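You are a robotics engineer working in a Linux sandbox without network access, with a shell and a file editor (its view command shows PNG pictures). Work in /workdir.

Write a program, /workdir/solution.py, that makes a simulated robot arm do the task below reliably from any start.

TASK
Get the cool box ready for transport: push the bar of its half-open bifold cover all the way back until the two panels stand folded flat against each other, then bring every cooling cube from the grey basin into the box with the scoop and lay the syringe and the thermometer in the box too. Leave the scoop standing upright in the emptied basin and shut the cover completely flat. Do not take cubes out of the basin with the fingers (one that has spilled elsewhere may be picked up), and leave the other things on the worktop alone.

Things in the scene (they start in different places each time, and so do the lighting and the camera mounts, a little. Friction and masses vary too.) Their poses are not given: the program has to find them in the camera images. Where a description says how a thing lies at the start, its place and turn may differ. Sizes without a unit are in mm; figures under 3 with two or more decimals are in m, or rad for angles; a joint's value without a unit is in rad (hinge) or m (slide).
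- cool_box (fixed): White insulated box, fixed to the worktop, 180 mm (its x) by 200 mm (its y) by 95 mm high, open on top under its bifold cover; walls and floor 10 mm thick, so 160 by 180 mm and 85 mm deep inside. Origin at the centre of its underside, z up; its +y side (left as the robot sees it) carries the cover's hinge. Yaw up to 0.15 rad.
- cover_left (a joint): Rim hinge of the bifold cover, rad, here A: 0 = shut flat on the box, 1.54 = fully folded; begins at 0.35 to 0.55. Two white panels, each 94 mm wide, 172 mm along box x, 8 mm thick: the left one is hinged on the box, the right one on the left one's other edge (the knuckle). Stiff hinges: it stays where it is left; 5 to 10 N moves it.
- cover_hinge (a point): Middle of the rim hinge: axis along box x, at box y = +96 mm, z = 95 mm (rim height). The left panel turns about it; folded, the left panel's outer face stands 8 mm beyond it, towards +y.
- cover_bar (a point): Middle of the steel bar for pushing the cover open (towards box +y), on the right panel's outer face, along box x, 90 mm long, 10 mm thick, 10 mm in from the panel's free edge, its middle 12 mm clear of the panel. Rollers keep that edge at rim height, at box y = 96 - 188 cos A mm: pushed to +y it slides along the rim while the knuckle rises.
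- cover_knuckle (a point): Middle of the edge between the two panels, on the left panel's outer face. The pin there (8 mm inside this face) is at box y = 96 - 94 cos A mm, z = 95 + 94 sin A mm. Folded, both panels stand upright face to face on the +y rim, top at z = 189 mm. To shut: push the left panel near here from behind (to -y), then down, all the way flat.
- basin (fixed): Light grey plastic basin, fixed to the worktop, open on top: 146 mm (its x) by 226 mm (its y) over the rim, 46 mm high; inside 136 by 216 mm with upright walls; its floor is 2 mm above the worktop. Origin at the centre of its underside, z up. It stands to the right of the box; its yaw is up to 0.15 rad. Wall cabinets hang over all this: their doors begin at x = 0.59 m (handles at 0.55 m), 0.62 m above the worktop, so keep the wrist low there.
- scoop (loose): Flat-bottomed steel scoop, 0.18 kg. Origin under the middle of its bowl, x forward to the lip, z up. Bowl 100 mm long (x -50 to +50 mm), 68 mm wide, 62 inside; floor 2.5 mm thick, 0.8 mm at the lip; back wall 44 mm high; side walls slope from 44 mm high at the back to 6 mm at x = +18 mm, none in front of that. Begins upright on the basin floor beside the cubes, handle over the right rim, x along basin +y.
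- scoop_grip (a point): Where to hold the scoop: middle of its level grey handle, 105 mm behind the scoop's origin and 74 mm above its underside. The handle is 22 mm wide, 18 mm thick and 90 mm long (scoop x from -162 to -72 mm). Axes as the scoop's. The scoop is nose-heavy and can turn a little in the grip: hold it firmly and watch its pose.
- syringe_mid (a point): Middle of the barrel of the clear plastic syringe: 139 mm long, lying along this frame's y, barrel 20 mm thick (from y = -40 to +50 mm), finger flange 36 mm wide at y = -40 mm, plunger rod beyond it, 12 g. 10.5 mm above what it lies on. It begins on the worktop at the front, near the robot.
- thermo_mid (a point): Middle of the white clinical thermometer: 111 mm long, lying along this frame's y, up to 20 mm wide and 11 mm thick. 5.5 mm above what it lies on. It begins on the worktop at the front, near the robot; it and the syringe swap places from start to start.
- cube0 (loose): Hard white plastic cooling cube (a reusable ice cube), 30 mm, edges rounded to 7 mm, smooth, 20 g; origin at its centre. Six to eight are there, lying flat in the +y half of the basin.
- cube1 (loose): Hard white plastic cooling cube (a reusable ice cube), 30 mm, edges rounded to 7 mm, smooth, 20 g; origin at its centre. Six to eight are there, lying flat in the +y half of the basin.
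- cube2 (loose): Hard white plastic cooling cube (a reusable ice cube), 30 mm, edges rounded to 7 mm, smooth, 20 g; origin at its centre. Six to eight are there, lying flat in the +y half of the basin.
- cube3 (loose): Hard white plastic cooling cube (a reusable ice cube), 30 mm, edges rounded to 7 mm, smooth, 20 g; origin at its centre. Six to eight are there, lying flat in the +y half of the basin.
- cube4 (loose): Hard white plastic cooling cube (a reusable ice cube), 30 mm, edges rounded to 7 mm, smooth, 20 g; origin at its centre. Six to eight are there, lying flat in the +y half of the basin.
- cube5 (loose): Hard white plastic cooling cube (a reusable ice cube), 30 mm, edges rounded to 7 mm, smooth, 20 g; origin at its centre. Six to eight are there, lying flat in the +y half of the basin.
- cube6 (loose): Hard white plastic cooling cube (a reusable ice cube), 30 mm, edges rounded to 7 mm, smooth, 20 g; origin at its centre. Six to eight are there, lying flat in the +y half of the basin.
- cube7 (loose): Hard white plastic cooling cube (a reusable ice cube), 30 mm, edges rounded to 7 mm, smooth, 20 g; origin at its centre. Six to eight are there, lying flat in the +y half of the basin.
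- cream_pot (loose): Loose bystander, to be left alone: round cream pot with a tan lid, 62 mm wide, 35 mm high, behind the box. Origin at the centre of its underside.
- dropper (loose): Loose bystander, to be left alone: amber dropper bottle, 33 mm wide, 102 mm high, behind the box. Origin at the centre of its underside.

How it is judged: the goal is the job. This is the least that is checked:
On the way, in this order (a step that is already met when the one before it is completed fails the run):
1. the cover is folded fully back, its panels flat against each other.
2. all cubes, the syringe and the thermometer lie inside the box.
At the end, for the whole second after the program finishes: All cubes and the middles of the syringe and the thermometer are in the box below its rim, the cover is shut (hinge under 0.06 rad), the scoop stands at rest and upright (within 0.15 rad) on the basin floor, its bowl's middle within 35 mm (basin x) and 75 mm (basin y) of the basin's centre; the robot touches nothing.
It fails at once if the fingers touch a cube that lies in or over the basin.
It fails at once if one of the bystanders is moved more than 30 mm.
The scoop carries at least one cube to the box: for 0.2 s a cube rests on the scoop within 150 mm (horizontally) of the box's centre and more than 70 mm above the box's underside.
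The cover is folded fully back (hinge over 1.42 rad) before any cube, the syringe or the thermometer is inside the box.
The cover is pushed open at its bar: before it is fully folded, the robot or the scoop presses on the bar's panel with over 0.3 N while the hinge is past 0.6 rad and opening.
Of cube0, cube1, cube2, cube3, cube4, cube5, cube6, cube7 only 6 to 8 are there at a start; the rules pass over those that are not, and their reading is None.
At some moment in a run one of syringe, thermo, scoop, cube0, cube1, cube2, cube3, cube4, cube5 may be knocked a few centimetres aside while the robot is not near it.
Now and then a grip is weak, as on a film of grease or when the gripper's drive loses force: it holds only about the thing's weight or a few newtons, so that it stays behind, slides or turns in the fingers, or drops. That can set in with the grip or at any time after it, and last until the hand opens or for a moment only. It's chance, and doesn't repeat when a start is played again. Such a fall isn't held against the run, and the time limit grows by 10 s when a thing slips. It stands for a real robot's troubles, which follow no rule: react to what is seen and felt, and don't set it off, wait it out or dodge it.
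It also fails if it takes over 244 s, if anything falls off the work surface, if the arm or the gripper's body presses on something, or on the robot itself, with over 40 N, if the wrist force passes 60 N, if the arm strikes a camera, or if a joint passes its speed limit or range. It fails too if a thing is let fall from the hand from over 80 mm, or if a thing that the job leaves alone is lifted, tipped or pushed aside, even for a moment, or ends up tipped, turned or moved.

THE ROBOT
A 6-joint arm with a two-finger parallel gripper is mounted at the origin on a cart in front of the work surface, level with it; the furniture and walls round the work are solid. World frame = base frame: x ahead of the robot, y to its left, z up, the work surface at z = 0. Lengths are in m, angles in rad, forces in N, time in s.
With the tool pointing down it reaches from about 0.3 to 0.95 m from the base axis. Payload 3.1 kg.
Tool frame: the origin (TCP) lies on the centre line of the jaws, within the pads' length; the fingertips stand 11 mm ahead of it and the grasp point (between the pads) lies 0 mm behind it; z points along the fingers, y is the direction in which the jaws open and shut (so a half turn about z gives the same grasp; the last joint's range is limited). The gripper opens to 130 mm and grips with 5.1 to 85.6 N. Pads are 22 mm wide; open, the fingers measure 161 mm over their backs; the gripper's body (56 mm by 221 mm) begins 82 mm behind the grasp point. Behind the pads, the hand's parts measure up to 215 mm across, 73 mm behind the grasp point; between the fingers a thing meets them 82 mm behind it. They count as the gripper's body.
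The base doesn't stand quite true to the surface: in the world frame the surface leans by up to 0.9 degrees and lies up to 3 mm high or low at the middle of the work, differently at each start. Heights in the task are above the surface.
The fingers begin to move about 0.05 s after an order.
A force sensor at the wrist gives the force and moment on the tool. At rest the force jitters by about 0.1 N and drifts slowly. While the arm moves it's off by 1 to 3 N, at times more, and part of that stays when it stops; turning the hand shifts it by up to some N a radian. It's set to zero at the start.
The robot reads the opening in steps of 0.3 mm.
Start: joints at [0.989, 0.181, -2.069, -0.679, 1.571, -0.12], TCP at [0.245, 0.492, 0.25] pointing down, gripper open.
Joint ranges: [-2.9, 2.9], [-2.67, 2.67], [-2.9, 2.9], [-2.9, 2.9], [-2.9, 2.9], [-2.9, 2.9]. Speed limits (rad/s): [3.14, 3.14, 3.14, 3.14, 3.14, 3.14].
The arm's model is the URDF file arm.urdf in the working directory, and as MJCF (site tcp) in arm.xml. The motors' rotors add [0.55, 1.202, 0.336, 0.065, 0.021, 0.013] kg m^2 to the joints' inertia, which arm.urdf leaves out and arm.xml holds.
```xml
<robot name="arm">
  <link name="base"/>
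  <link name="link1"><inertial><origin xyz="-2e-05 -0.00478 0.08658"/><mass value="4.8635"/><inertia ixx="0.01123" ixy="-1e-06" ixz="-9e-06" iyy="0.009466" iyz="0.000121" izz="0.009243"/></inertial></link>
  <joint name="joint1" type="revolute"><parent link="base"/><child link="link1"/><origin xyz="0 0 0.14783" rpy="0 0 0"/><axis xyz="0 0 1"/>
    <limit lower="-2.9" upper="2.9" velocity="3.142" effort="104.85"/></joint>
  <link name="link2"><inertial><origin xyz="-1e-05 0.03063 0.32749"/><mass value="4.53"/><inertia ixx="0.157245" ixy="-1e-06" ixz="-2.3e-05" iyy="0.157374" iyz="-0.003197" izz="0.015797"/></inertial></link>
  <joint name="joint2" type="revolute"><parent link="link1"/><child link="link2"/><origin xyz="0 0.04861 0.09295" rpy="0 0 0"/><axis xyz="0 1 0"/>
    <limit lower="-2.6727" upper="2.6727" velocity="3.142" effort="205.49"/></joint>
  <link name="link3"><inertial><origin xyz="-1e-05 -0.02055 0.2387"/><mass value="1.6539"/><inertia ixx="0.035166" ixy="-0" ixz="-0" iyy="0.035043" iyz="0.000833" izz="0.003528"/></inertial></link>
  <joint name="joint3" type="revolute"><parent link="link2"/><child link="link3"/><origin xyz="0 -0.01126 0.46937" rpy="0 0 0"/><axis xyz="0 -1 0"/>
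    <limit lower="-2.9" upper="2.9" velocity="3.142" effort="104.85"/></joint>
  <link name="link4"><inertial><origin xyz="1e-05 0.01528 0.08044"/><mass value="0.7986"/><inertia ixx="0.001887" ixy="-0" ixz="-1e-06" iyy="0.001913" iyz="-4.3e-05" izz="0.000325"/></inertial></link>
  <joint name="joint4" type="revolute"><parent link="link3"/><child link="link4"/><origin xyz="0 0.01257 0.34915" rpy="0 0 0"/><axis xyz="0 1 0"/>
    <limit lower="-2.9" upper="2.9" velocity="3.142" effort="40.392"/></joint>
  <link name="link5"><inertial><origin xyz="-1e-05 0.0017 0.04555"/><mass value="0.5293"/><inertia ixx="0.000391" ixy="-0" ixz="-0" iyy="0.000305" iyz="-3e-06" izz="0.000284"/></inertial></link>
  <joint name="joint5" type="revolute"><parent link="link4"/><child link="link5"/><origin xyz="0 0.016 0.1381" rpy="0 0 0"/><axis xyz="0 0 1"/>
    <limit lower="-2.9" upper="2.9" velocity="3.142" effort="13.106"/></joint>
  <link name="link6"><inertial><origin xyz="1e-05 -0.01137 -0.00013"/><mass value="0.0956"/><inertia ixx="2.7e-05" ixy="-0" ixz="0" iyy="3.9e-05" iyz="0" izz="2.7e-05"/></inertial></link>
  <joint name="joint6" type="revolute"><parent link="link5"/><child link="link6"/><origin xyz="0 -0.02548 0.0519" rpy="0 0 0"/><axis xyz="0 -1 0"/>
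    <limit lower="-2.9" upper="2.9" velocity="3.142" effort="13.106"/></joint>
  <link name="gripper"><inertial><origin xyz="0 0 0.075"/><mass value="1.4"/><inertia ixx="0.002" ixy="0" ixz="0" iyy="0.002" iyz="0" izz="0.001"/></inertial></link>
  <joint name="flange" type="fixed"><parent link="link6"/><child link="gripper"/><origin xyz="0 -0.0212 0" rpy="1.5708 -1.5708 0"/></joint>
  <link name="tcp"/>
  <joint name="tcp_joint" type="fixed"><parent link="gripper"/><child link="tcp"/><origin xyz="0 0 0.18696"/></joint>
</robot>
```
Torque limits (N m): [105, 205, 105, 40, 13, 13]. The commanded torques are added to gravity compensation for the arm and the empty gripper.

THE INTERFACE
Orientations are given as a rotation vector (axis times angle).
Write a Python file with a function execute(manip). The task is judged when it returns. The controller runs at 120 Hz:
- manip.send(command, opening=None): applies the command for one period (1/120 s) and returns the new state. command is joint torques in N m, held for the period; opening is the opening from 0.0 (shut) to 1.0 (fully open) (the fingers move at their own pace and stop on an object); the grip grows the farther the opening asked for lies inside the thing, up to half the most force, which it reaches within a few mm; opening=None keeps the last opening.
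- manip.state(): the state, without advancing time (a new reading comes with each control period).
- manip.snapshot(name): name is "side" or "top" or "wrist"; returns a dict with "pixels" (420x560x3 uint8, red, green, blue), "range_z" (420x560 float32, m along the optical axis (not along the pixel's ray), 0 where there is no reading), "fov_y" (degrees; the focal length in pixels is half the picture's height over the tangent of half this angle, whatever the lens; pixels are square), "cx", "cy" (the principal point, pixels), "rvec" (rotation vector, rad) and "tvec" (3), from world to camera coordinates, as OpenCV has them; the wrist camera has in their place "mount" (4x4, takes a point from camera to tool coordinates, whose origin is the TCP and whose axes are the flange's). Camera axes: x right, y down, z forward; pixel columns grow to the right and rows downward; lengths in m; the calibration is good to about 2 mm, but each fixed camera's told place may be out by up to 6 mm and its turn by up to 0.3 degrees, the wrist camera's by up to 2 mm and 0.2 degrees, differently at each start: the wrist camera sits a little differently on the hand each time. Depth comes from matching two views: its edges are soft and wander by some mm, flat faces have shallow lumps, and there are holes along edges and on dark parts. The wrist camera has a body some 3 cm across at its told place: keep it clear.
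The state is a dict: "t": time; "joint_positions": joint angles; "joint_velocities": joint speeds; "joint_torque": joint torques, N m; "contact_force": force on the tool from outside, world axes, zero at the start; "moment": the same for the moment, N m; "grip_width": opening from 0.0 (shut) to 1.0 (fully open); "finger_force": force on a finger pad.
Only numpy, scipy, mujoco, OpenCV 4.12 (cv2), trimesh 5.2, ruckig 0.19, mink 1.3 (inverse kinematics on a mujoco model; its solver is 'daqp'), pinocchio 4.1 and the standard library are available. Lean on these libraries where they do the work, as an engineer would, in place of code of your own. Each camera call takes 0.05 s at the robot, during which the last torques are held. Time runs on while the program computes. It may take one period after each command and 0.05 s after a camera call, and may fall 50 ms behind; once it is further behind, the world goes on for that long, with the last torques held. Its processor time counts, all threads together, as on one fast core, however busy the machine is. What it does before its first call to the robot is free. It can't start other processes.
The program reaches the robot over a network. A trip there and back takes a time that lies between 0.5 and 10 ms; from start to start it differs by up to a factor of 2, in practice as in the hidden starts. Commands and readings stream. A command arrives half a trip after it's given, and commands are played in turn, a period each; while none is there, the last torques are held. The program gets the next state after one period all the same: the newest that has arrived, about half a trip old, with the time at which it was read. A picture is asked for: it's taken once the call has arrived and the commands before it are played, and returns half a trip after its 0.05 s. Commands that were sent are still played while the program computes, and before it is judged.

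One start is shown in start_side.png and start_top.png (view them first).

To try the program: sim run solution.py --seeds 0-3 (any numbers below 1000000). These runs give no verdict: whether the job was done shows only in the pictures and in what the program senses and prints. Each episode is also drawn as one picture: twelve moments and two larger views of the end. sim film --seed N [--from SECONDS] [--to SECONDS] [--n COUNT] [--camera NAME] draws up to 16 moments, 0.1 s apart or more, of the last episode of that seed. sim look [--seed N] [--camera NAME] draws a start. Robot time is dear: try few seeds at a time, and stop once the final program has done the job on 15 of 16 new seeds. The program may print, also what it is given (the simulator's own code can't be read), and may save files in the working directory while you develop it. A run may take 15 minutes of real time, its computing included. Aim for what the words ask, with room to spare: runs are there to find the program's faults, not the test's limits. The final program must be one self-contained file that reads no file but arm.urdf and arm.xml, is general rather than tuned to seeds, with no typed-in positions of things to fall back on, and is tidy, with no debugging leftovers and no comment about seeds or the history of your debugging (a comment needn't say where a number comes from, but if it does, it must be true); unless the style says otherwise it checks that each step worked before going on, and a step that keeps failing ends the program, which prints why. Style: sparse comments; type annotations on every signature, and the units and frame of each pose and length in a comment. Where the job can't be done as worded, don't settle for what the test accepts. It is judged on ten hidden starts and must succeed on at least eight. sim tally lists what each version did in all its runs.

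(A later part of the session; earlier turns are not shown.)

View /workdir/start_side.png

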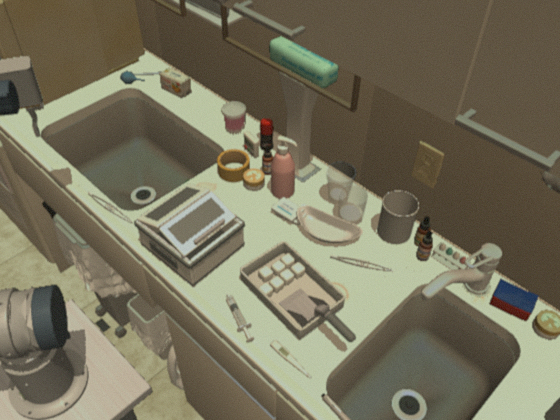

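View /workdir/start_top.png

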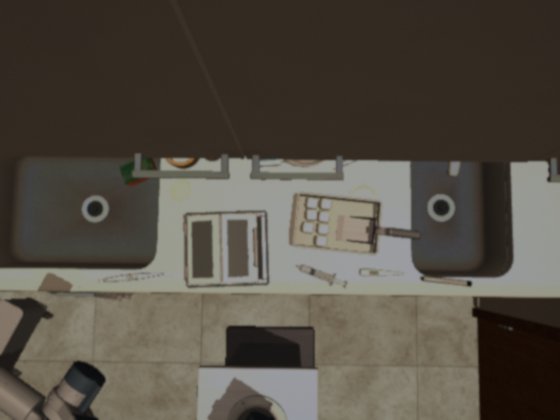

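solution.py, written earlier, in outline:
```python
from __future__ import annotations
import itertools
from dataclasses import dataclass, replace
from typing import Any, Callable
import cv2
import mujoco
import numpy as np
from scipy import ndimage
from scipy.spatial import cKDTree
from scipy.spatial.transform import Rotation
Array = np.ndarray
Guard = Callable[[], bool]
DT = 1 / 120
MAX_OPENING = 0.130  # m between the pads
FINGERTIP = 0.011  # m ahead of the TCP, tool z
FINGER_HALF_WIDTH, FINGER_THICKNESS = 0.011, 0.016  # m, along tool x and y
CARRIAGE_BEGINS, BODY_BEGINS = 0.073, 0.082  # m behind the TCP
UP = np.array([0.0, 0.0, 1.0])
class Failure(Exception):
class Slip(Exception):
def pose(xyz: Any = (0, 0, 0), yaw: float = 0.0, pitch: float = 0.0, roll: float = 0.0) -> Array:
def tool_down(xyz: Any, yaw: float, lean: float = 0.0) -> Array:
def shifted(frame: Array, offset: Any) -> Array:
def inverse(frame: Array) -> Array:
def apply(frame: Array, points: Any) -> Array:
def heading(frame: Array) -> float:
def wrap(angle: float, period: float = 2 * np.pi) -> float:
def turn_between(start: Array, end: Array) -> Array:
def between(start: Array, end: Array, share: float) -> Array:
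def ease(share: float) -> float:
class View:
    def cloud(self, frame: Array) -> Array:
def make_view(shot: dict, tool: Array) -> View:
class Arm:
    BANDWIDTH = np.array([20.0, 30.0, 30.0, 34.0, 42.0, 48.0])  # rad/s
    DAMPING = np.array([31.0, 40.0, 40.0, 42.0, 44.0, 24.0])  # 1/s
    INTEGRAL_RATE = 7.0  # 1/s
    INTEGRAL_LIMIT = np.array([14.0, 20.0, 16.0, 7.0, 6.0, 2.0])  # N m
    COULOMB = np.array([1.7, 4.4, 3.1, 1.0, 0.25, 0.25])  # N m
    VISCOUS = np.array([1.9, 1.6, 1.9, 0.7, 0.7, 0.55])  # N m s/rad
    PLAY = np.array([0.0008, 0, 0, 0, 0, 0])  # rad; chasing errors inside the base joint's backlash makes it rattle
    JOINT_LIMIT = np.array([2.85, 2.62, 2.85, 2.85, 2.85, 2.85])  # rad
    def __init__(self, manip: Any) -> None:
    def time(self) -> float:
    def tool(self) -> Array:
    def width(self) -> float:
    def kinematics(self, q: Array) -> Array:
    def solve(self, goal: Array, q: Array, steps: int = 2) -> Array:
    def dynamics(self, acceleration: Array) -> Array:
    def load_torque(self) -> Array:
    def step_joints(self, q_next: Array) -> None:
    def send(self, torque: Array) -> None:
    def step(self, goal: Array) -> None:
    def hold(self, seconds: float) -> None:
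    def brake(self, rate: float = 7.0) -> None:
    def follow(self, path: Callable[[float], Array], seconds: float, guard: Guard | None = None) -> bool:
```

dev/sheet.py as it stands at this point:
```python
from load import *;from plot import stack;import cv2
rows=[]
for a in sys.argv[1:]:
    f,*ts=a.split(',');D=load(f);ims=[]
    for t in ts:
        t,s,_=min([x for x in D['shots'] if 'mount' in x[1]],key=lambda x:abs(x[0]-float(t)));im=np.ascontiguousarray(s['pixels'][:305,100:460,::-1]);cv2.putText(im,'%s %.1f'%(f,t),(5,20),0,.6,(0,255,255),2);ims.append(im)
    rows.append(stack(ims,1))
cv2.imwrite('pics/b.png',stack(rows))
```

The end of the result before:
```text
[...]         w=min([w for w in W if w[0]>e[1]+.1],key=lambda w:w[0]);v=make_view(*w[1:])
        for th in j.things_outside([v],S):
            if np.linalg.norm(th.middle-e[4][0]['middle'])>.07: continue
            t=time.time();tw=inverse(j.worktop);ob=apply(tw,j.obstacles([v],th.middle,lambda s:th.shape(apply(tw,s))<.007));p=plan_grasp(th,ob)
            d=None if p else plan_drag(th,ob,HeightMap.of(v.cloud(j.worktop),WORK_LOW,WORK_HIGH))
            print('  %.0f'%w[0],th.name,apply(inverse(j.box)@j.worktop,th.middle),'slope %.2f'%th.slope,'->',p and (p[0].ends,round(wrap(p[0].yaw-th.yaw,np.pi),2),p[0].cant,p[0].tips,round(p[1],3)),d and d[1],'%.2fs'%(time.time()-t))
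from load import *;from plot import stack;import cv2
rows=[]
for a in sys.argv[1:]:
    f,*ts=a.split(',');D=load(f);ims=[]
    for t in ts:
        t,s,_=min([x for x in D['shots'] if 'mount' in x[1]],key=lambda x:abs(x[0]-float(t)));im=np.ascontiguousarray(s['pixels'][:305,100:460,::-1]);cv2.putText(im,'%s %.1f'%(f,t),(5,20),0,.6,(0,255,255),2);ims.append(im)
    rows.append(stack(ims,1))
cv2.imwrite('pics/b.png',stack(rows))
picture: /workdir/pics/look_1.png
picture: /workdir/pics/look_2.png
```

```bash
cd /workdir; cat > dev/looks.py <<'E'
import subprocess,sys,cv2,numpy as np
ims=[]
for s in sys.argv[1:]:
    o=subprocess.run(['sim','look','--seed',s,'--camera','top'],capture_output=True,text=True).stdout.split()[-1]
    im=cv2.imread(o);h,w=im.shape[:2];im=im[int(.36*h):int(.78*h),int(.22*w):int(.78*w)];im=cv2.resize(im,(400,225),interpolation=cv2.INTER_AREA)
    cv2.putText(im,s,(5,20),0,.6,(0,255,255),2);ims.append(im)
cv2.imwrite('pics/b.png',np.vstack([np.hstack(ims[i:i+4]) for i in range(0,len(ims),4)]))
E
time python dev/looks.py 102 103 $(seq 20 41)
```

View /workdir/pics/b.png

```text

real	1m4.309s
user	0m1.390s
sys	0m0.266s
```

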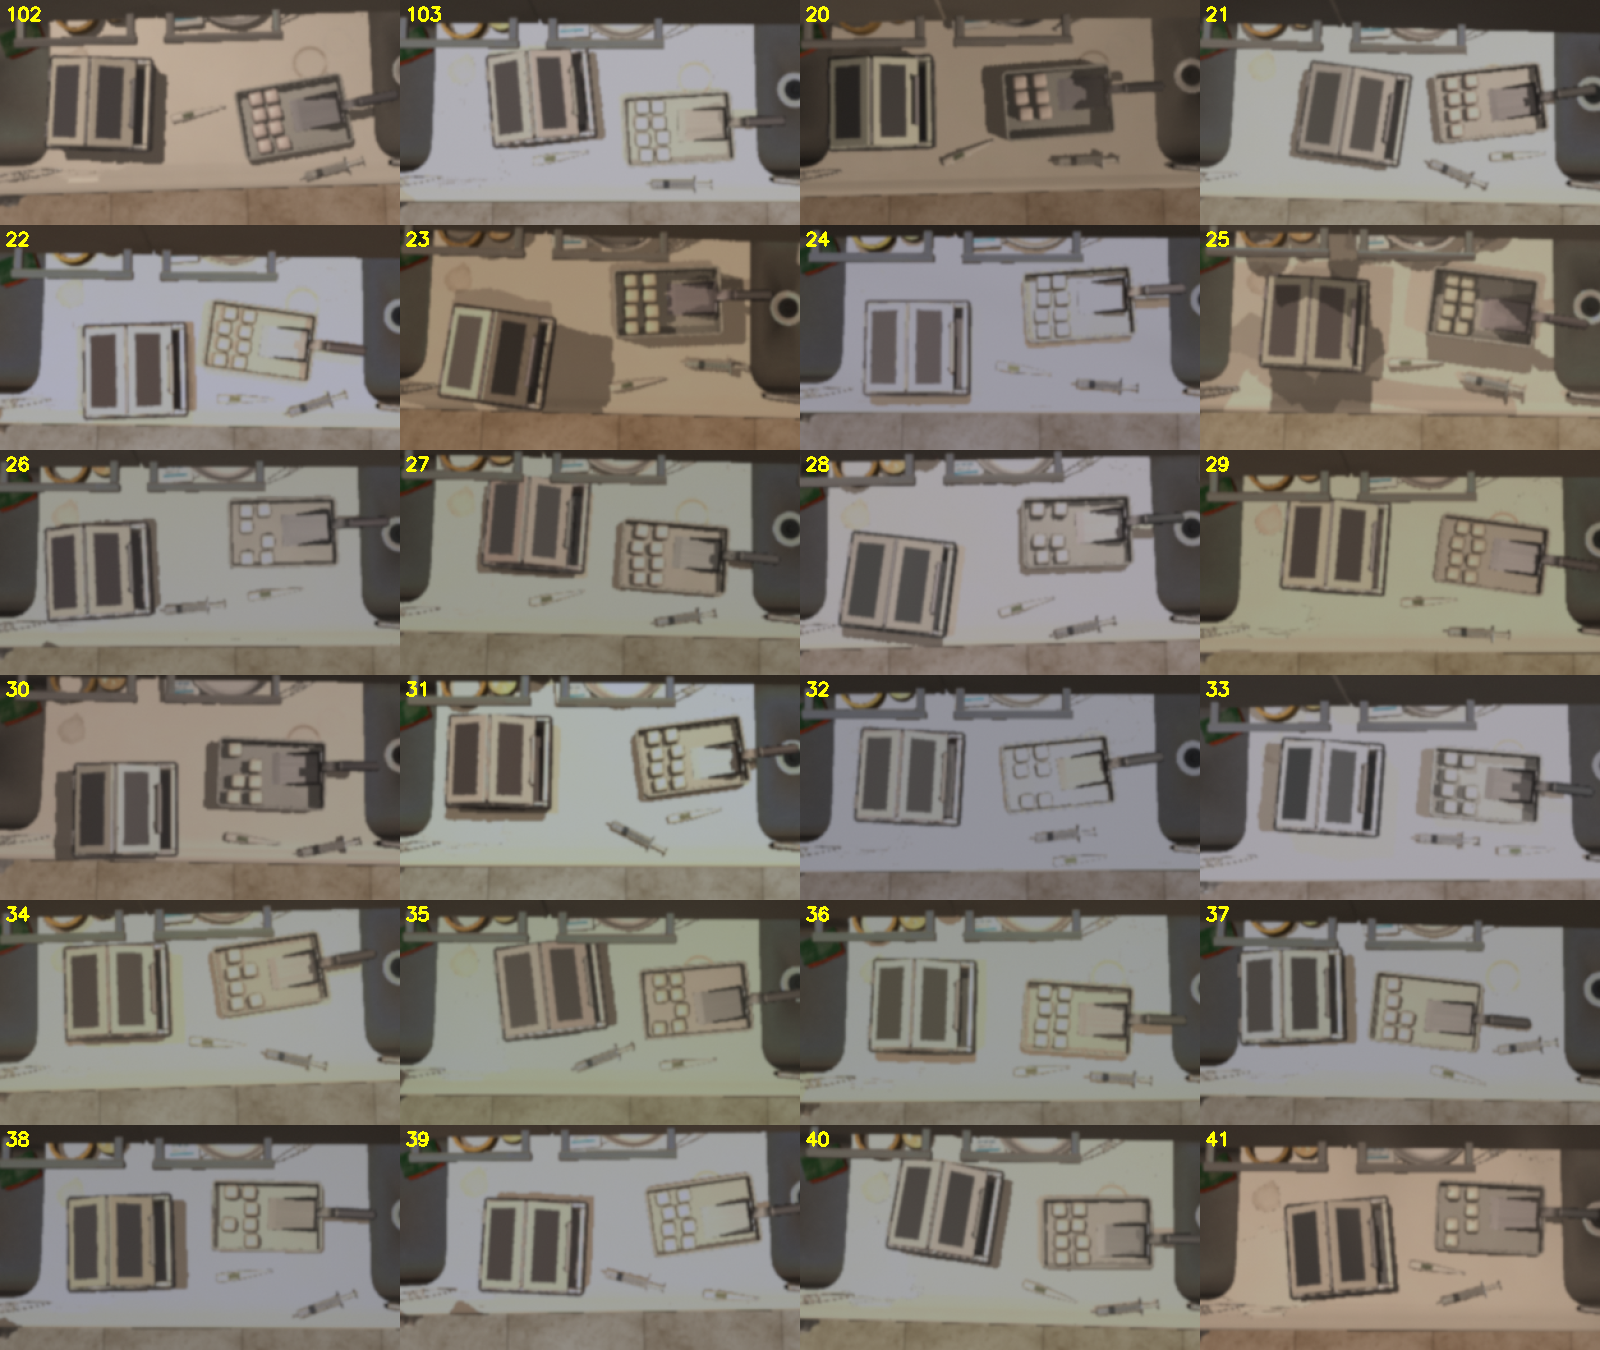

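```bash
cd /workdir; cat > dev/a15.py <<'E'
from load import *;from solution import *
np.set_printoptions(precision=2,suppress=True,linewidth=160)
class M:
    def state(s): return dict(joint_positions=np.array([0.989, 0.181, -2.069, -0.679, 1.571, -0.12]),t=0)
a=Arm(M())
def go(q,A,B):
    for s in np.linspace(0,1,40): q=a.solve(between(A,B,s),q,3)
    return q
H=tool_down((.5,0,.25),np.pi/2);q0=go(a.q_ref,a.target,H);print(q0)
for yaw in (np.pi/2,0,-np.pi/2,-1.8,-2.3):
  for x,y in((.40,.03),(.36,0),(.33,-.05),(.33,-.2)):
    q=q0;A=H
    for w in np.linspace(np.pi/2,yaw,5): B=tool_down((.5,0,.25),w);q=go(q,A,B);A=B
    for z in(.23,.13,.012):
        B=tool_down((x,y,z),yaw);q=go(q,A,B);A=B;print('%.2f'%yaw,x,y,z,q)
E
cd dev; cat load.py; cd ..; python dev/a15.py; ls -t data | head -40; sim film --seed 103 --from 128 --to 136.6 --n 8
```

```text
import pickle,sys,gzip,numpy as np
sys.path[:0]=['.','dev']
import solution; sys.modules['program']=solution
def load(n):
    import os,cv2
    if os.path.exists('data/%s.pkl'%n): return pickle.load(open('data/%s.pkl'%n,'rb'))
    D=pickle.load(open('data/%s.pk2'%n,'rb'))
    for t,s,T in D['shots']: s['pixels']=cv2.imdecode(s['pixels'],1);s['range_z']=cv2.imdecode(s['range_z'],-1).astype('f4')/1e4
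    return D
[-0.13  0.08 -2.19 -0.7   1.57 -1.7 ]
1.57 0.4 0.03 0.23 [-0.09 -0.09 -2.44 -0.78  1.57 -1.66]
1.57 0.4 0.03 0.13 [-0.09  0.23 -2.62 -1.28  1.57 -1.66]
1.57 0.4 0.03 0.012 [-0.09  0.79 -2.73 -1.95  1.57 -1.66]
1.57 0.36 0 0.23 [-0.18 -0.2  -2.52 -0.75  1.57 -1.75]
1.57 0.36 0 0.13 [-0.18  0.18 -2.73 -1.33  1.57 -1.75]
1.57 0.36 0 0.012 [-0.18  0.92 -2.87 -2.22  1.57 -1.75]
1.57 0.33 -0.05 0.23 [-0.35 -0.27 -2.56 -0.72  1.57 -1.92]
1.57 0.33 -0.05 0.13 [-0.35  0.14 -2.8  -1.37  1.57 -1.92]
1.57 0.33 -0.05 0.012 [-0.35  1.11 -2.98 -2.51  1.57 -1.92]
1.57 0.33 -0.2 0.23 [-0.72 -0.13 -2.47 -0.77  1.57 -2.29]
1.57 0.33 -0.2 0.13 [-0.72  0.21 -2.66 -1.3   1.57 -2.29]
1.57 0.33 -0.2 0.012 [-0.72  0.83 -2.78 -2.03  1.57 -2.29]
0.00 0.4 0.03 0.23 [-0.09 -0.09 -2.44 -0.78  1.57 -0.09]
0.00 0.4 0.03 0.13 [-0.09  0.23 -2.62 -1.28  1.57 -0.09]
0.00 0.4 0.03 0.012 [-0.09  0.79 -2.73 -1.95  1.57 -0.09]
0.00 0.36 0 0.23 [-0.18 -0.2  -2.52 -0.75  1.57 -0.18]
0.00 0.36 0 0.13 [-0.18  0.18 -2.73 -1.33  1.57 -0.18]
0.00 0.36 0 0.012 [-0.18  0.92 -2.87 -2.22  1.57 -0.18]
0.00 0.33 -0.05 0.23 [-0.35 -0.27 -2.56 -0.72  1.57 -0.35]
0.00 0.33 -0.05 0.13 [-0.35  0.14 -2.8  -1.37  1.57 -0.35]
0.00 0.33 -0.05 0.012 [-0.35  1.11 -2.98 -2.51  1.57 -0.35]
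0.00 0.33 -0.2 0.23 [-0.72 -0.13 -2.47 -0.77  1.57 -0.72]
0.00 0.33 -0.2 0.13 [-0.72  0.21 -2.66 -1.3   1.57 -0.72]
0.00 0.33 -0.2 0.012 [-0.72  0.83 -2.78 -2.03  1.57 -0.72]
-1.57 0.4 0.03 0.23 [-0.09 -0.09 -2.44 -0.78  1.57  1.48]
-1.57 0.4 0.03 0.13 [-0.09  0.23 -2.62 -1.28  1.57  1.48]
-1.57 0.4 0.03 0.012 [-0.09  0.79 -2.73 -1.95  1.57  1.48]
-1.57 0.36 0 0.23 [-0.18 -0.2  -2.52 -0.75  1.57  1.39]
-1.57 0.36 0 0.13 [-0.18  0.18 -2.73 -1.33  1.57  1.39]
-1.57 0.36 0 0.012 [-0.18  0.92 -2.87 -2.22  1.57  1.39]
-1.57 0.33 -0.05 0.23 [-0.35 -0.27 -2.56 -0.72  1.57  1.22]
-1.57 0.33 -0.05 0.13 [-0.35  0.14 -2.8  -1.37  1.57  1.22]
-1.57 0.33 -0.05 0.012 [-0.35  1.11 -2.98 -2.51  1.57  1.22]
-1.57 0.33 -0.2 0.23 [-0.72 -0.13 -2.47 -0.77  1.57  0.85]
-1.57 0.33 -0.2 0.13 [-0.72  0.21 -2.66 -1.3   1.57  0.85]
-1.57 0.33 -0.2 0.012 [-0.72  0.83 -2.78 -2.03  1.57  0.85]
-1.80 0.4 0.03 0.23 [-0.09 -0.09 -2.44 -0.78  1.57  1.71]
-1.80 0.4 0.03 0.13 [-0.09  0.23 -2.62 -1.28  1.57  1.71]
-1.80 0.4 0.03 0.012 [-0.09  0.79 -2.73 -1.95  1.57  1.71]
-1.80 0.36 0 0.23 [-0.18 -0.2  -2.52 -0.75  1.57  1.62]
-1.80 0.36 0 0.13 [-0.18  0.18 -2.73 -1.33  1.57  1.62]
-1.80 0.36 0 0.012 [-0.18  0.92 -2.87 -2.22  1.57  1.62]
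-1.80 0.33 -0.05 0.23 [-0.35 -0.27 -2.56 -0.72  1.57  1.45]
-1.80 0.33 -0.05 0.13 [-0.35  0.14 -2.8  -1.37  1.57  1.45]
-1.80 0.33 -0.05 0.012 [-0.35  1.11 -2.98 -2.51  1.57  1.45]
-1.80 0.33 -0.2 0.23 [-0.72 -0.13 -2.47 -0.77  1.57  1.08]
-1.80 0.33 -0.2 0.13 [-0.72  0.21 -2.66 -1.3   1.57  1.08]
-1.80 0.33 -0.2 0.012 [-0.72  0.83 -2.78 -2.03  1.57  1.08]
-2.30 0.4 0.03 0.23 [-0.09 -0.09 -2.44 -0.78  1.57  2.21]
-2.30 0.4 0.03 0.13 [-0.09  0.23 -2.62 -1.28  1.57  2.21]
-2.30 0.4 0.03 0.012 [-0.09  0.79 -2.73 -1.95  1.57  2.21]
-2.30 0.36 0 0.23 [-0.18 -0.2  -2.52 -0.75  1.57  2.12]
-2.30 0.36 0 0.13 [-0.18  0.18 -2.73 -1.33  1.57  2.12]
-2.30 0.36 0 0.012 [-0.18  0.92 -2.87 -2.22  1.57  2.12]
-2.30 0.33 -0.05 0.23 [-0.35 -0.27 -2.56 -0.72  1.57  1.95]
-2.30 0.33 -0.05 0.13 [-0.35  0.14 -2.8  -1.37  1.57  1.95]
-2.30 0.33 -0.05 0.012 [-0.35  1.11 -2.98 -2.51  1.57  1.95]
-2.30 0.33 -0.2 0.23 [-0.72 -0.13 -2.47 -0.77  1.57  1.58]
-2.30 0.33 -0.2 0.13 [-0.72  0.21 -2.66 -1.3   1.57  1.58]
-2.30 0.33 -0.2 0.012 [-0.72  0.83 -2.78 -2.03  1.57  1.58]
r52119.pk2
r96044.pk2
r81235.pk2
r6177.pk2
r53772.pk2
r82171.pk2
r71913.pk2
r79062.pk2
r38254.pk2
r19022.pk2
r77040.pk2
r79030.pk2
r15123.pk2
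r49747.pk2
picture: /workdir/pics/part_2_103.png
```

View /workdir/pics/part_2_103.png

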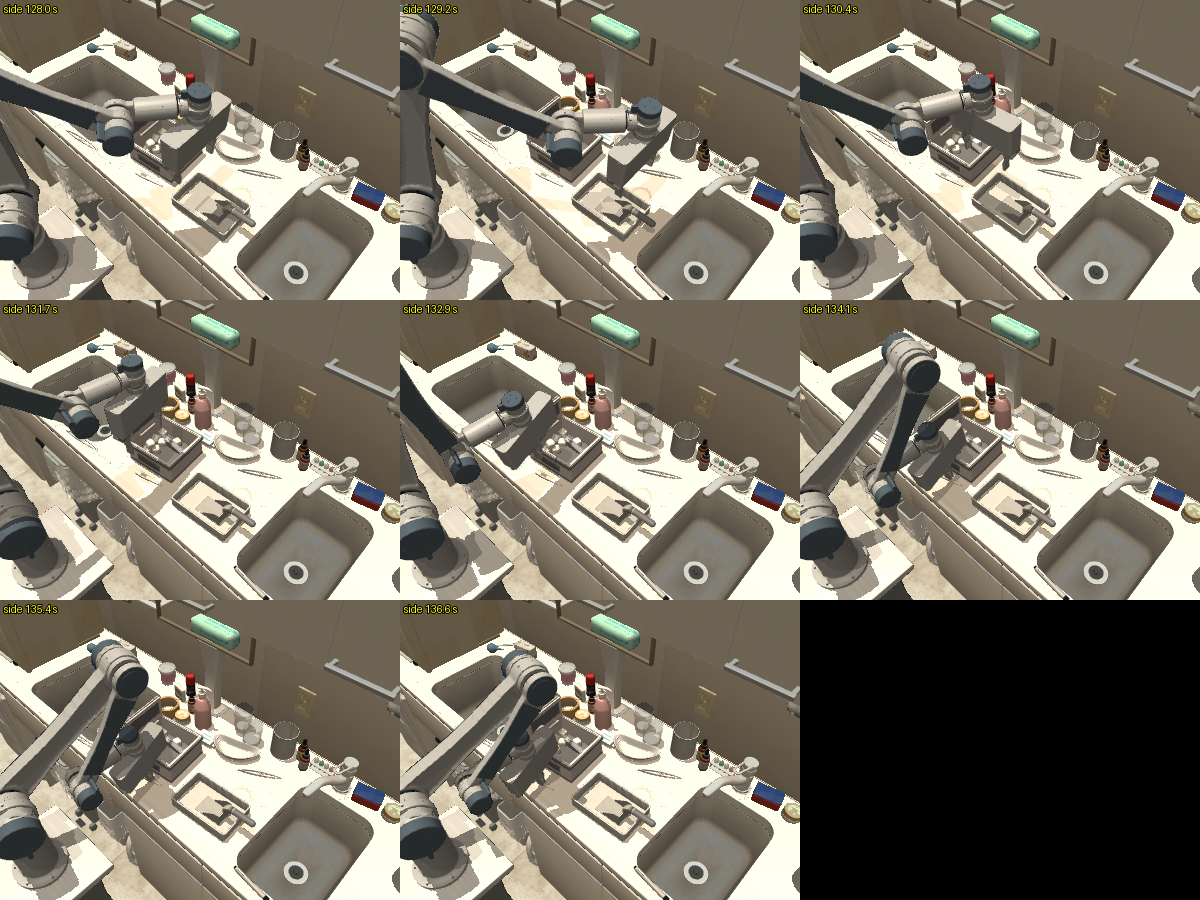

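```bash
cd /workdir; grep -c geom arm.xml; cat > dev/a16.py <<'E'
from load import *;from solution import *;import glob,os
np.set_printoptions(precision=3,suppress=True,linewidth=160)
for f in sorted(glob.glob('data/*.pk2')):
    f=os.path.basename(f)[:-4];D=load(f);j=Job(None);j.__dict__.update(D['job']);L=D['log']
    W=[(t,s,T) for t,s,T in D['shots'] if 'mount' in s]
    vs=[make_view(*w[1:]) for w in W[:3]];j.cover=0.5;S=j.find_scoop(vs[2:]);j.keep_off=None
    print(f,'j3 %.2f'%L[:,11].min(),'box',j.box[:2,3],'basin',j.basin[:2,3])
    for t in j.things_outside(vs,S):
        if t.middle[2]<.05: print('    ',t.name,t.middle,round(t.yaw,2),t.ends)
E
python dev/a16.py; cp pics/look_1.png /tmp/l.png
```

View /workdir/start_top.png

```text
0
r15123 j3 -2.48 box [0.534 0.151] basin [ 0.508 -0.243]
     cube [ 0.733 -0.039  0.032] 0.28 [-0.015  0.015]
     cube [ 0.789 -0.149  0.032] 1.57 [-0.015  0.015]
     cube [ 0.787 -0.209  0.031] 0.74 [-0.015  0.015]
     cube [0.735 0.135 0.036] 0.79 [-0.015  0.015]
     cube [0.733 0.161 0.036] 0.1 [-0.015  0.015]
     cube [0.713 0.123 0.036] 1.57 [-0.015  0.015]
     cube [0.757 0.147 0.035] 0.79 [-0.015  0.015]
     cube [0.755 0.119 0.035] 0.79 [-0.015  0.015]
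     cube [0.711 0.149 0.035] 1.19 [-0.015  0.015]
     thermometer [ 0.516 -0.029  0.011] 1.93 [-0.07   0.047]
     thermometer [ 0.715 -0.249  0.007] 2.1 [-0.053  0.058]
     syringe [ 0.373 -0.304  0.02 ] 1.59 [-0.077  0.063]
r19022 j3 -2.73 box [0.522 0.154] basin [ 0.545 -0.234]
     cube [ 0.731 -0.041  0.031] 0.46 [-0.015  0.015]
     cube [ 0.789 -0.209  0.031] 0.83 [-0.015  0.015]
     cube [ 0.715 -0.061  0.031] 0.83 [-0.015  0.015]
     cube [0.735 0.133 0.036] 0.79 [-0.015  0.015]
     cube [0.713 0.121 0.036] 1.57 [-0.015  0.015]
     cube [0.717 0.151 0.035] 0.79 [-0.015  0.015]
     cube [0.747 0.155 0.035] 1.57 [-0.015  0.015]
     cube [0.757 0.121 0.035] 1.57 [-0.015  0.015]
     cube [0.735 0.107 0.035] 1.57 [-0.015  0.015]
     thermometer [ 0.427 -0.012  0.011] 2.01 [-0.07   0.047]
     syringe [ 0.425 -0.253  0.02 ] 1.78 [-0.071  0.068]
r38254 j3 -2.64 box [0.521 0.161] basin [ 0.535 -0.252]
     cube [ 0.731 -0.041  0.031] 0.21 [-0.015  0.015]
     cube [ 0.789 -0.153  0.032] 1.57 [-0.015  0.015]
     cube [ 0.785 -0.211  0.031] 0.64 [-0.015  0.015]
     cube [0.731 0.135 0.036] 0.79 [-0.015  0.015]
     cube [0.753 0.147 0.036] 1.57 [-0.015  0.015]
     cube [0.749 0.117 0.036] 1.57 [-0.015  0.015]
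     cube [0.719 0.157 0.035] 1.57 [-0.015  0.015]
     cube [0.719 0.113 0.035] 0.79 [-0.015  0.015]
     cube [0.705 0.135 0.036] 1.57 [-0.015  0.015]
     thermometer [ 0.426 -0.007  0.011] 1.63 [-0.072  0.047]
     thermometer [ 0.725 -0.26   0.008] 2.06 [-0.06  0.07]
     syringe [ 0.404 -0.207  0.02 ] 1.9 [-0.072  0.071]
r49747 j3 -2.63 box [0.539 0.1  ] basin [ 0.534 -0.248]
     cube [ 0.731 -0.043  0.031] 0.28 [-0.015  0.015]
     cube [ 0.789 -0.157  0.032] 0.12 [-0.015  0.015]
     cube [ 0.785 -0.209  0.031] 0.79 [-0.015  0.015]
     cube [ 0.711 -0.059  0.03 ] 0.74 [-0.015  0.015]
     cube [0.733 0.133 0.036] 0.79 [-0.015  0.015]
     cube [0.731 0.159 0.036] 1.57 [-0.015  0.015]
     cube [0.711 0.121 0.035] 0.79 [-0.015  0.015]
     cube [0.745 0.111 0.036] 0.79 [-0.015  0.015]
     cube [0.755 0.145 0.035] 1.57 [-0.015  0.015]
     cube [0.709 0.147 0.035] 1.11 [-0.015  0.015]
     thermometer [ 0.399 -0.298  0.011] 1.32 [-0.064  0.049]
     thermometer [ 0.715 -0.254  0.007] 2.08 [-0.049  0.063]
     syringe [ 0.409 -0.134  0.02 ] 1.77 [-0.072  0.069]
r52119 j3 -2.77 box [0.567 0.057] basin [ 0.564 -0.245]
     cube [ 0.733 -0.041  0.031] 0.28 [-0.015  0.015]
     cube [ 0.789 -0.153  0.032] 1.57 [-0.015  0.015]
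     cube [ 0.787 -0.211  0.031] 0.74 [-0.015  0.015]
     cube [ 0.713 -0.057  0.031] 0.79 [-0.015  0.015]
     cube [ 0.755 -0.053  0.03 ] 0.89 [-0.015  0.015]
     cube [0.733 0.133 0.036] 0.79 [-0.015  0.015]
     cube [0.733 0.159 0.035] 0.1 [-0.015  0.015]
     cube [0.755 0.121 0.035] 1.57 [-0.015  0.015]
     cube [0.721 0.111 0.036] 0.79 [-0.015  0.015]
     cube [0.755 0.147 0.036] 0.79 [-0.015  0.015]
     cube [0.711 0.145 0.036] 1.57 [-0.015  0.015]
     thermometer [ 0.379 -0.331  0.011] 1.62 [-0.065  0.052]
     thermometer [ 0.714 -0.265  0.007] 2.07 [-0.063  0.066]
     syringe [0.42  0.006 0.021] 1.51 [-0.071  0.071]
r53772 j3 -2.68 box [0.453 0.037] basin [ 0.569 -0.232]
     cube [ 0.729 -0.041  0.032] 0.37 [-0.015  0.015]
     cube [ 0.787 -0.155  0.031] 0.14 [-0.015  0.015]
     cube [ 0.785 -0.209  0.031] 0.79 [-0.015  0.015]
     cube [0.729 0.133 0.036] 0.79 [-0.015  0.015]
     cube [0.727 0.159 0.035] 1.57 [-0.015  0.015]
     cube [0.751 0.145 0.035] 1.57 [-0.015  0.015]
     cube [0.717 0.111 0.035] 0.79 [-0.015  0.015]
     cube [0.749 0.117 0.035] 0.79 [-0.015  0.015]
     cube [0.705 0.141 0.035] 1.57 [-0.015  0.015]
     thermometer [ 0.449 -0.153  0.012] 1.71 [-0.07   0.048]
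     thermometer [ 0.719 -0.266  0.007] 2.24 [-0.052  0.071]
     syringe [ 0.412 -0.309  0.021] 1.2 [-0.073  0.071]
r6177 j3 -2.71 box [0.541 0.165] basin [ 0.521 -0.211]
     cube [ 0.731 -0.043  0.032] 0.37 [-0.015  0.015]
     cube [ 0.789 -0.155  0.031] 1.57 [-0.015  0.015]
     cube [ 0.787 -0.211  0.031] 0.79 [-0.015  0.015]
     cube [ 0.713 -0.061  0.031] 0.86 [-0.015  0.015]
     cube [0.733 0.133 0.036] 0.79 [-0.015  0.015]
     cube [0.721 0.155 0.036] 1.42 [-0.015  0.015]
     cube [0.711 0.121 0.035] 1.57 [-0.015  0.015]
     cube [0.751 0.151 0.036] 0.5 [-0.015  0.015]
     cube [0.755 0.121 0.035] 1.05 [-0.015  0.015]
     thermometer [ 0.394 -0.238  0.011] 1.44 [-0.068  0.047]
     syringe [ 0.424 -0.006  0.02 ] 1.96 [-0.073  0.069]
r71913 j3 -2.53 box [0.496 0.113] basin [ 0.558 -0.276]
     cube [ 0.731 -0.041  0.031] 0.21 [-0.015  0.015]
     cube [ 0.783 -0.211  0.031] 0.69 [-0.015  0.015]
     cube [ 0.713 -0.059  0.031] 0.75 [-0.015  0.015]
     cube [0.731 0.133 0.036] 0.79 [-0.015  0.015]
     cube [0.729 0.159 0.035] 0.1 [-0.015  0.015]
     cube [0.753 0.145 0.036] 1.57 [-0.015  0.015]
     cube [0.713 0.115 0.036] 1.57 [-0.015  0.015]
     cube [0.707 0.141 0.036] 1.57 [-0.015  0.015]
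     cube [0.749 0.115 0.036] 1.57 [-0.015  0.015]
     thermometer [ 0.46  -0.074  0.011] 1.56 [-0.069  0.049]
     thermometer [ 0.711 -0.25   0.007] 2.08 [-0.052  0.062]
     syringe [ 0.405 -0.217  0.021] 1.75 [-0.071  0.068]
r77040 j3 -2.59 box [0.495 0.113] basin [ 0.558 -0.276]
     cube [ 0.729 -0.041  0.031] 0.28 [-0.015  0.015]
     cube [ 0.787 -0.155  0.032] 0.09 [-0.015  0.015]
     cube [ 0.783 -0.211  0.031] 0.69 [-0.015  0.015]
     cube [ 0.711 -0.059  0.031] 0.86 [-0.015  0.015]
     cube [0.731 0.133 0.036] 0.79 [-0.015  0.015]
     cube [0.729 0.159 0.035] 0.1 [-0.015  0.015]
     cube [0.709 0.121 0.036] 1.57 [-0.015  0.015]
     cube [0.753 0.145 0.035] 1.57 [-0.015  0.015]
     cube [0.743 0.111 0.036] 0.46 [-0.015  0.015]
     cube [0.707 0.147 0.036] 1.14 [-0.015  0.015]
     thermometer [ 0.46  -0.074  0.011] 1.56 [-0.071  0.047]
     thermometer [ 0.711 -0.251  0.007] 2.07 [-0.051  0.063]
     syringe [ 0.405 -0.216  0.021] 1.76 [-0.074  0.069]
r79030 j3 -2.64 box [0.539 0.147] basin [ 0.528 -0.231]
     cube [ 0.731 -0.041  0.031] 0.28 [-0.015  0.015]
     cube [ 0.785 -0.209  0.031] 0.74 [-0.015  0.015]
     cube [ 0.713 -0.059  0.03 ] 0.75 [-0.015  0.015]
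     cube [0.733 0.133 0.036] 0.79 [-0.015  0.015]
     cube [0.755 0.145 0.035] 1.11 [-0.015  0.015]
     cube [0.711 0.145 0.036] 1.57 [-0.015  0.015]
     cube [0.733 0.159 0.035] 0.09 [-0.015  0.015]
     cube [0.721 0.111 0.036] 0.79 [-0.015  0.015]
     cube [0.751 0.115 0.035] 1.57 [-0.015  0.015]
     thermometer [ 0.395 -0.162  0.011] 1.12 [-0.07   0.048]
     syringe [ 0.39  -0.311  0.02 ] 1.64 [-0.075  0.08 ]
r79062 j3 -2.66 box [0.498 0.08 ] basin [ 0.549 -0.179]
     cube [ 0.733 -0.041  0.031] 0.21 [-0.015  0.015]
     cube [ 0.789 -0.151  0.031] 1.57 [-0.015  0.015]
     cube [ 0.787 -0.211  0.031] 0.69 [-0.015  0.015]
     cube [ 0.755 -0.053  0.031] 0.92 [-0.015  0.015]
     cube [ 0.715 -0.063  0.03 ] 0.82 [-0.015  0.015]
     cube [0.733 0.135 0.036] 0.79 [-0.015  0.015]
     cube [0.731 0.161 0.036] 1.57 [-0.015  0.015]
     cube [0.725 0.111 0.036] 0.79 [-0.015  0.015]
     cube [0.755 0.123 0.035] 1.57 [-0.015  0.015]
     cube [0.755 0.149 0.035] 0.69 [-0.015  0.015]
     cube [0.709 0.143 0.036] 1.57 [-0.015  0.015]
     thermometer [ 0.411 -0.107  0.011] 1.64 [-0.072  0.048]
     syringe [ 0.401 -0.259  0.02 ] 1.12 [-0.074  0.07 ]
r81235 j3 -2.66 box [0.561 0.024] basin [ 0.578 -0.232]
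     cube [ 0.731 -0.039  0.031] 0.3 [-0.015  0.015]
     cube [ 0.787 -0.209  0.031] 0.79 [-0.015  0.015]
     cube [ 0.715 -0.059  0.031] 0.83 [-0.015  0.015]
     cube [0.735 0.135 0.036] 0.79 [-0.015  0.015]
     cube [0.733 0.161 0.035] 1.57 [-0.015  0.015]
     cube [0.713 0.123 0.035] 0.79 [-0.015  0.015]
     cube [0.735 0.109 0.035] 0.79 [-0.015  0.015]
     cube [0.757 0.123 0.035] 1.57 [-0.015  0.015]
     cube [0.711 0.149 0.035] 1.23 [-0.015  0.015]
     cube [0.757 0.149 0.035] 1.57 [-0.015  0.015]
     thermometer [ 0.421 -0.299  0.011] 1.24 [-0.068  0.049]
     thermometer [ 0.712 -0.243  0.007] 2.14 [-0.056  0.059]
     syringe [ 0.414 -0.119  0.021] 1.57 [-0.07   0.072]
r82171 j3 -2.60 box [0.457 0.102] basin [ 0.582 -0.214]
     cube [ 0.733 -0.039  0.031] 0.28 [-0.015  0.015]
     cube [ 0.787 -0.209  0.031] 0.74 [-0.015  0.015]
     cube [ 0.715 -0.057  0.03 ] 0.79 [-0.015  0.015]
     cube [0.735 0.133 0.036] 0.79 [-0.015  0.015]
     cube [0.727 0.157 0.035] 1.43 [-0.015  0.015]
     cube [0.757 0.145 0.035] 0.79 [-0.015  0.015]
     cube [0.713 0.121 0.035] 1.57 [-0.015  0.015]
     cube [0.747 0.111 0.035] 1.57 [-0.015  0.015]
     thermometer [ 0.406 -0.323  0.011] 1.0 [-0.071  0.047]
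     syringe [ 0.421 -0.157  0.02 ] 1.53 [-0.072  0.07 ]
r96044 j3 -2.66 box [0.537 0.128] basin [ 0.55  -0.199]
     cube [ 0.729 -0.041  0.031] 0.34 [-0.015  0.015]
     cube [ 0.785 -0.209  0.031] 0.74 [-0.015  0.015]
     cube [ 0.711 -0.059  0.031] 0.87 [-0.015  0.015]
     cube [0.731 0.133 0.036] 0.79 [-0.015  0.015]
     cube [0.729 0.159 0.035] 1.57 [-0.015  0.015]
     cube [0.753 0.145 0.035] 1.57 [-0.015  0.015]
     cube [0.743 0.111 0.036] 0.79 [-0.015  0.015]
     cube [0.709 0.121 0.035] 1.57 [-0.015  0.015]
     cube [0.707 0.147 0.035] 1.57 [-0.015  0.015]
     thermometer [ 0.418 -0.046  0.011] 1.74 [-0.069  0.048]
     syringe [ 0.39  -0.238  0.02 ] 1.57 [-0.076  0.067]
```

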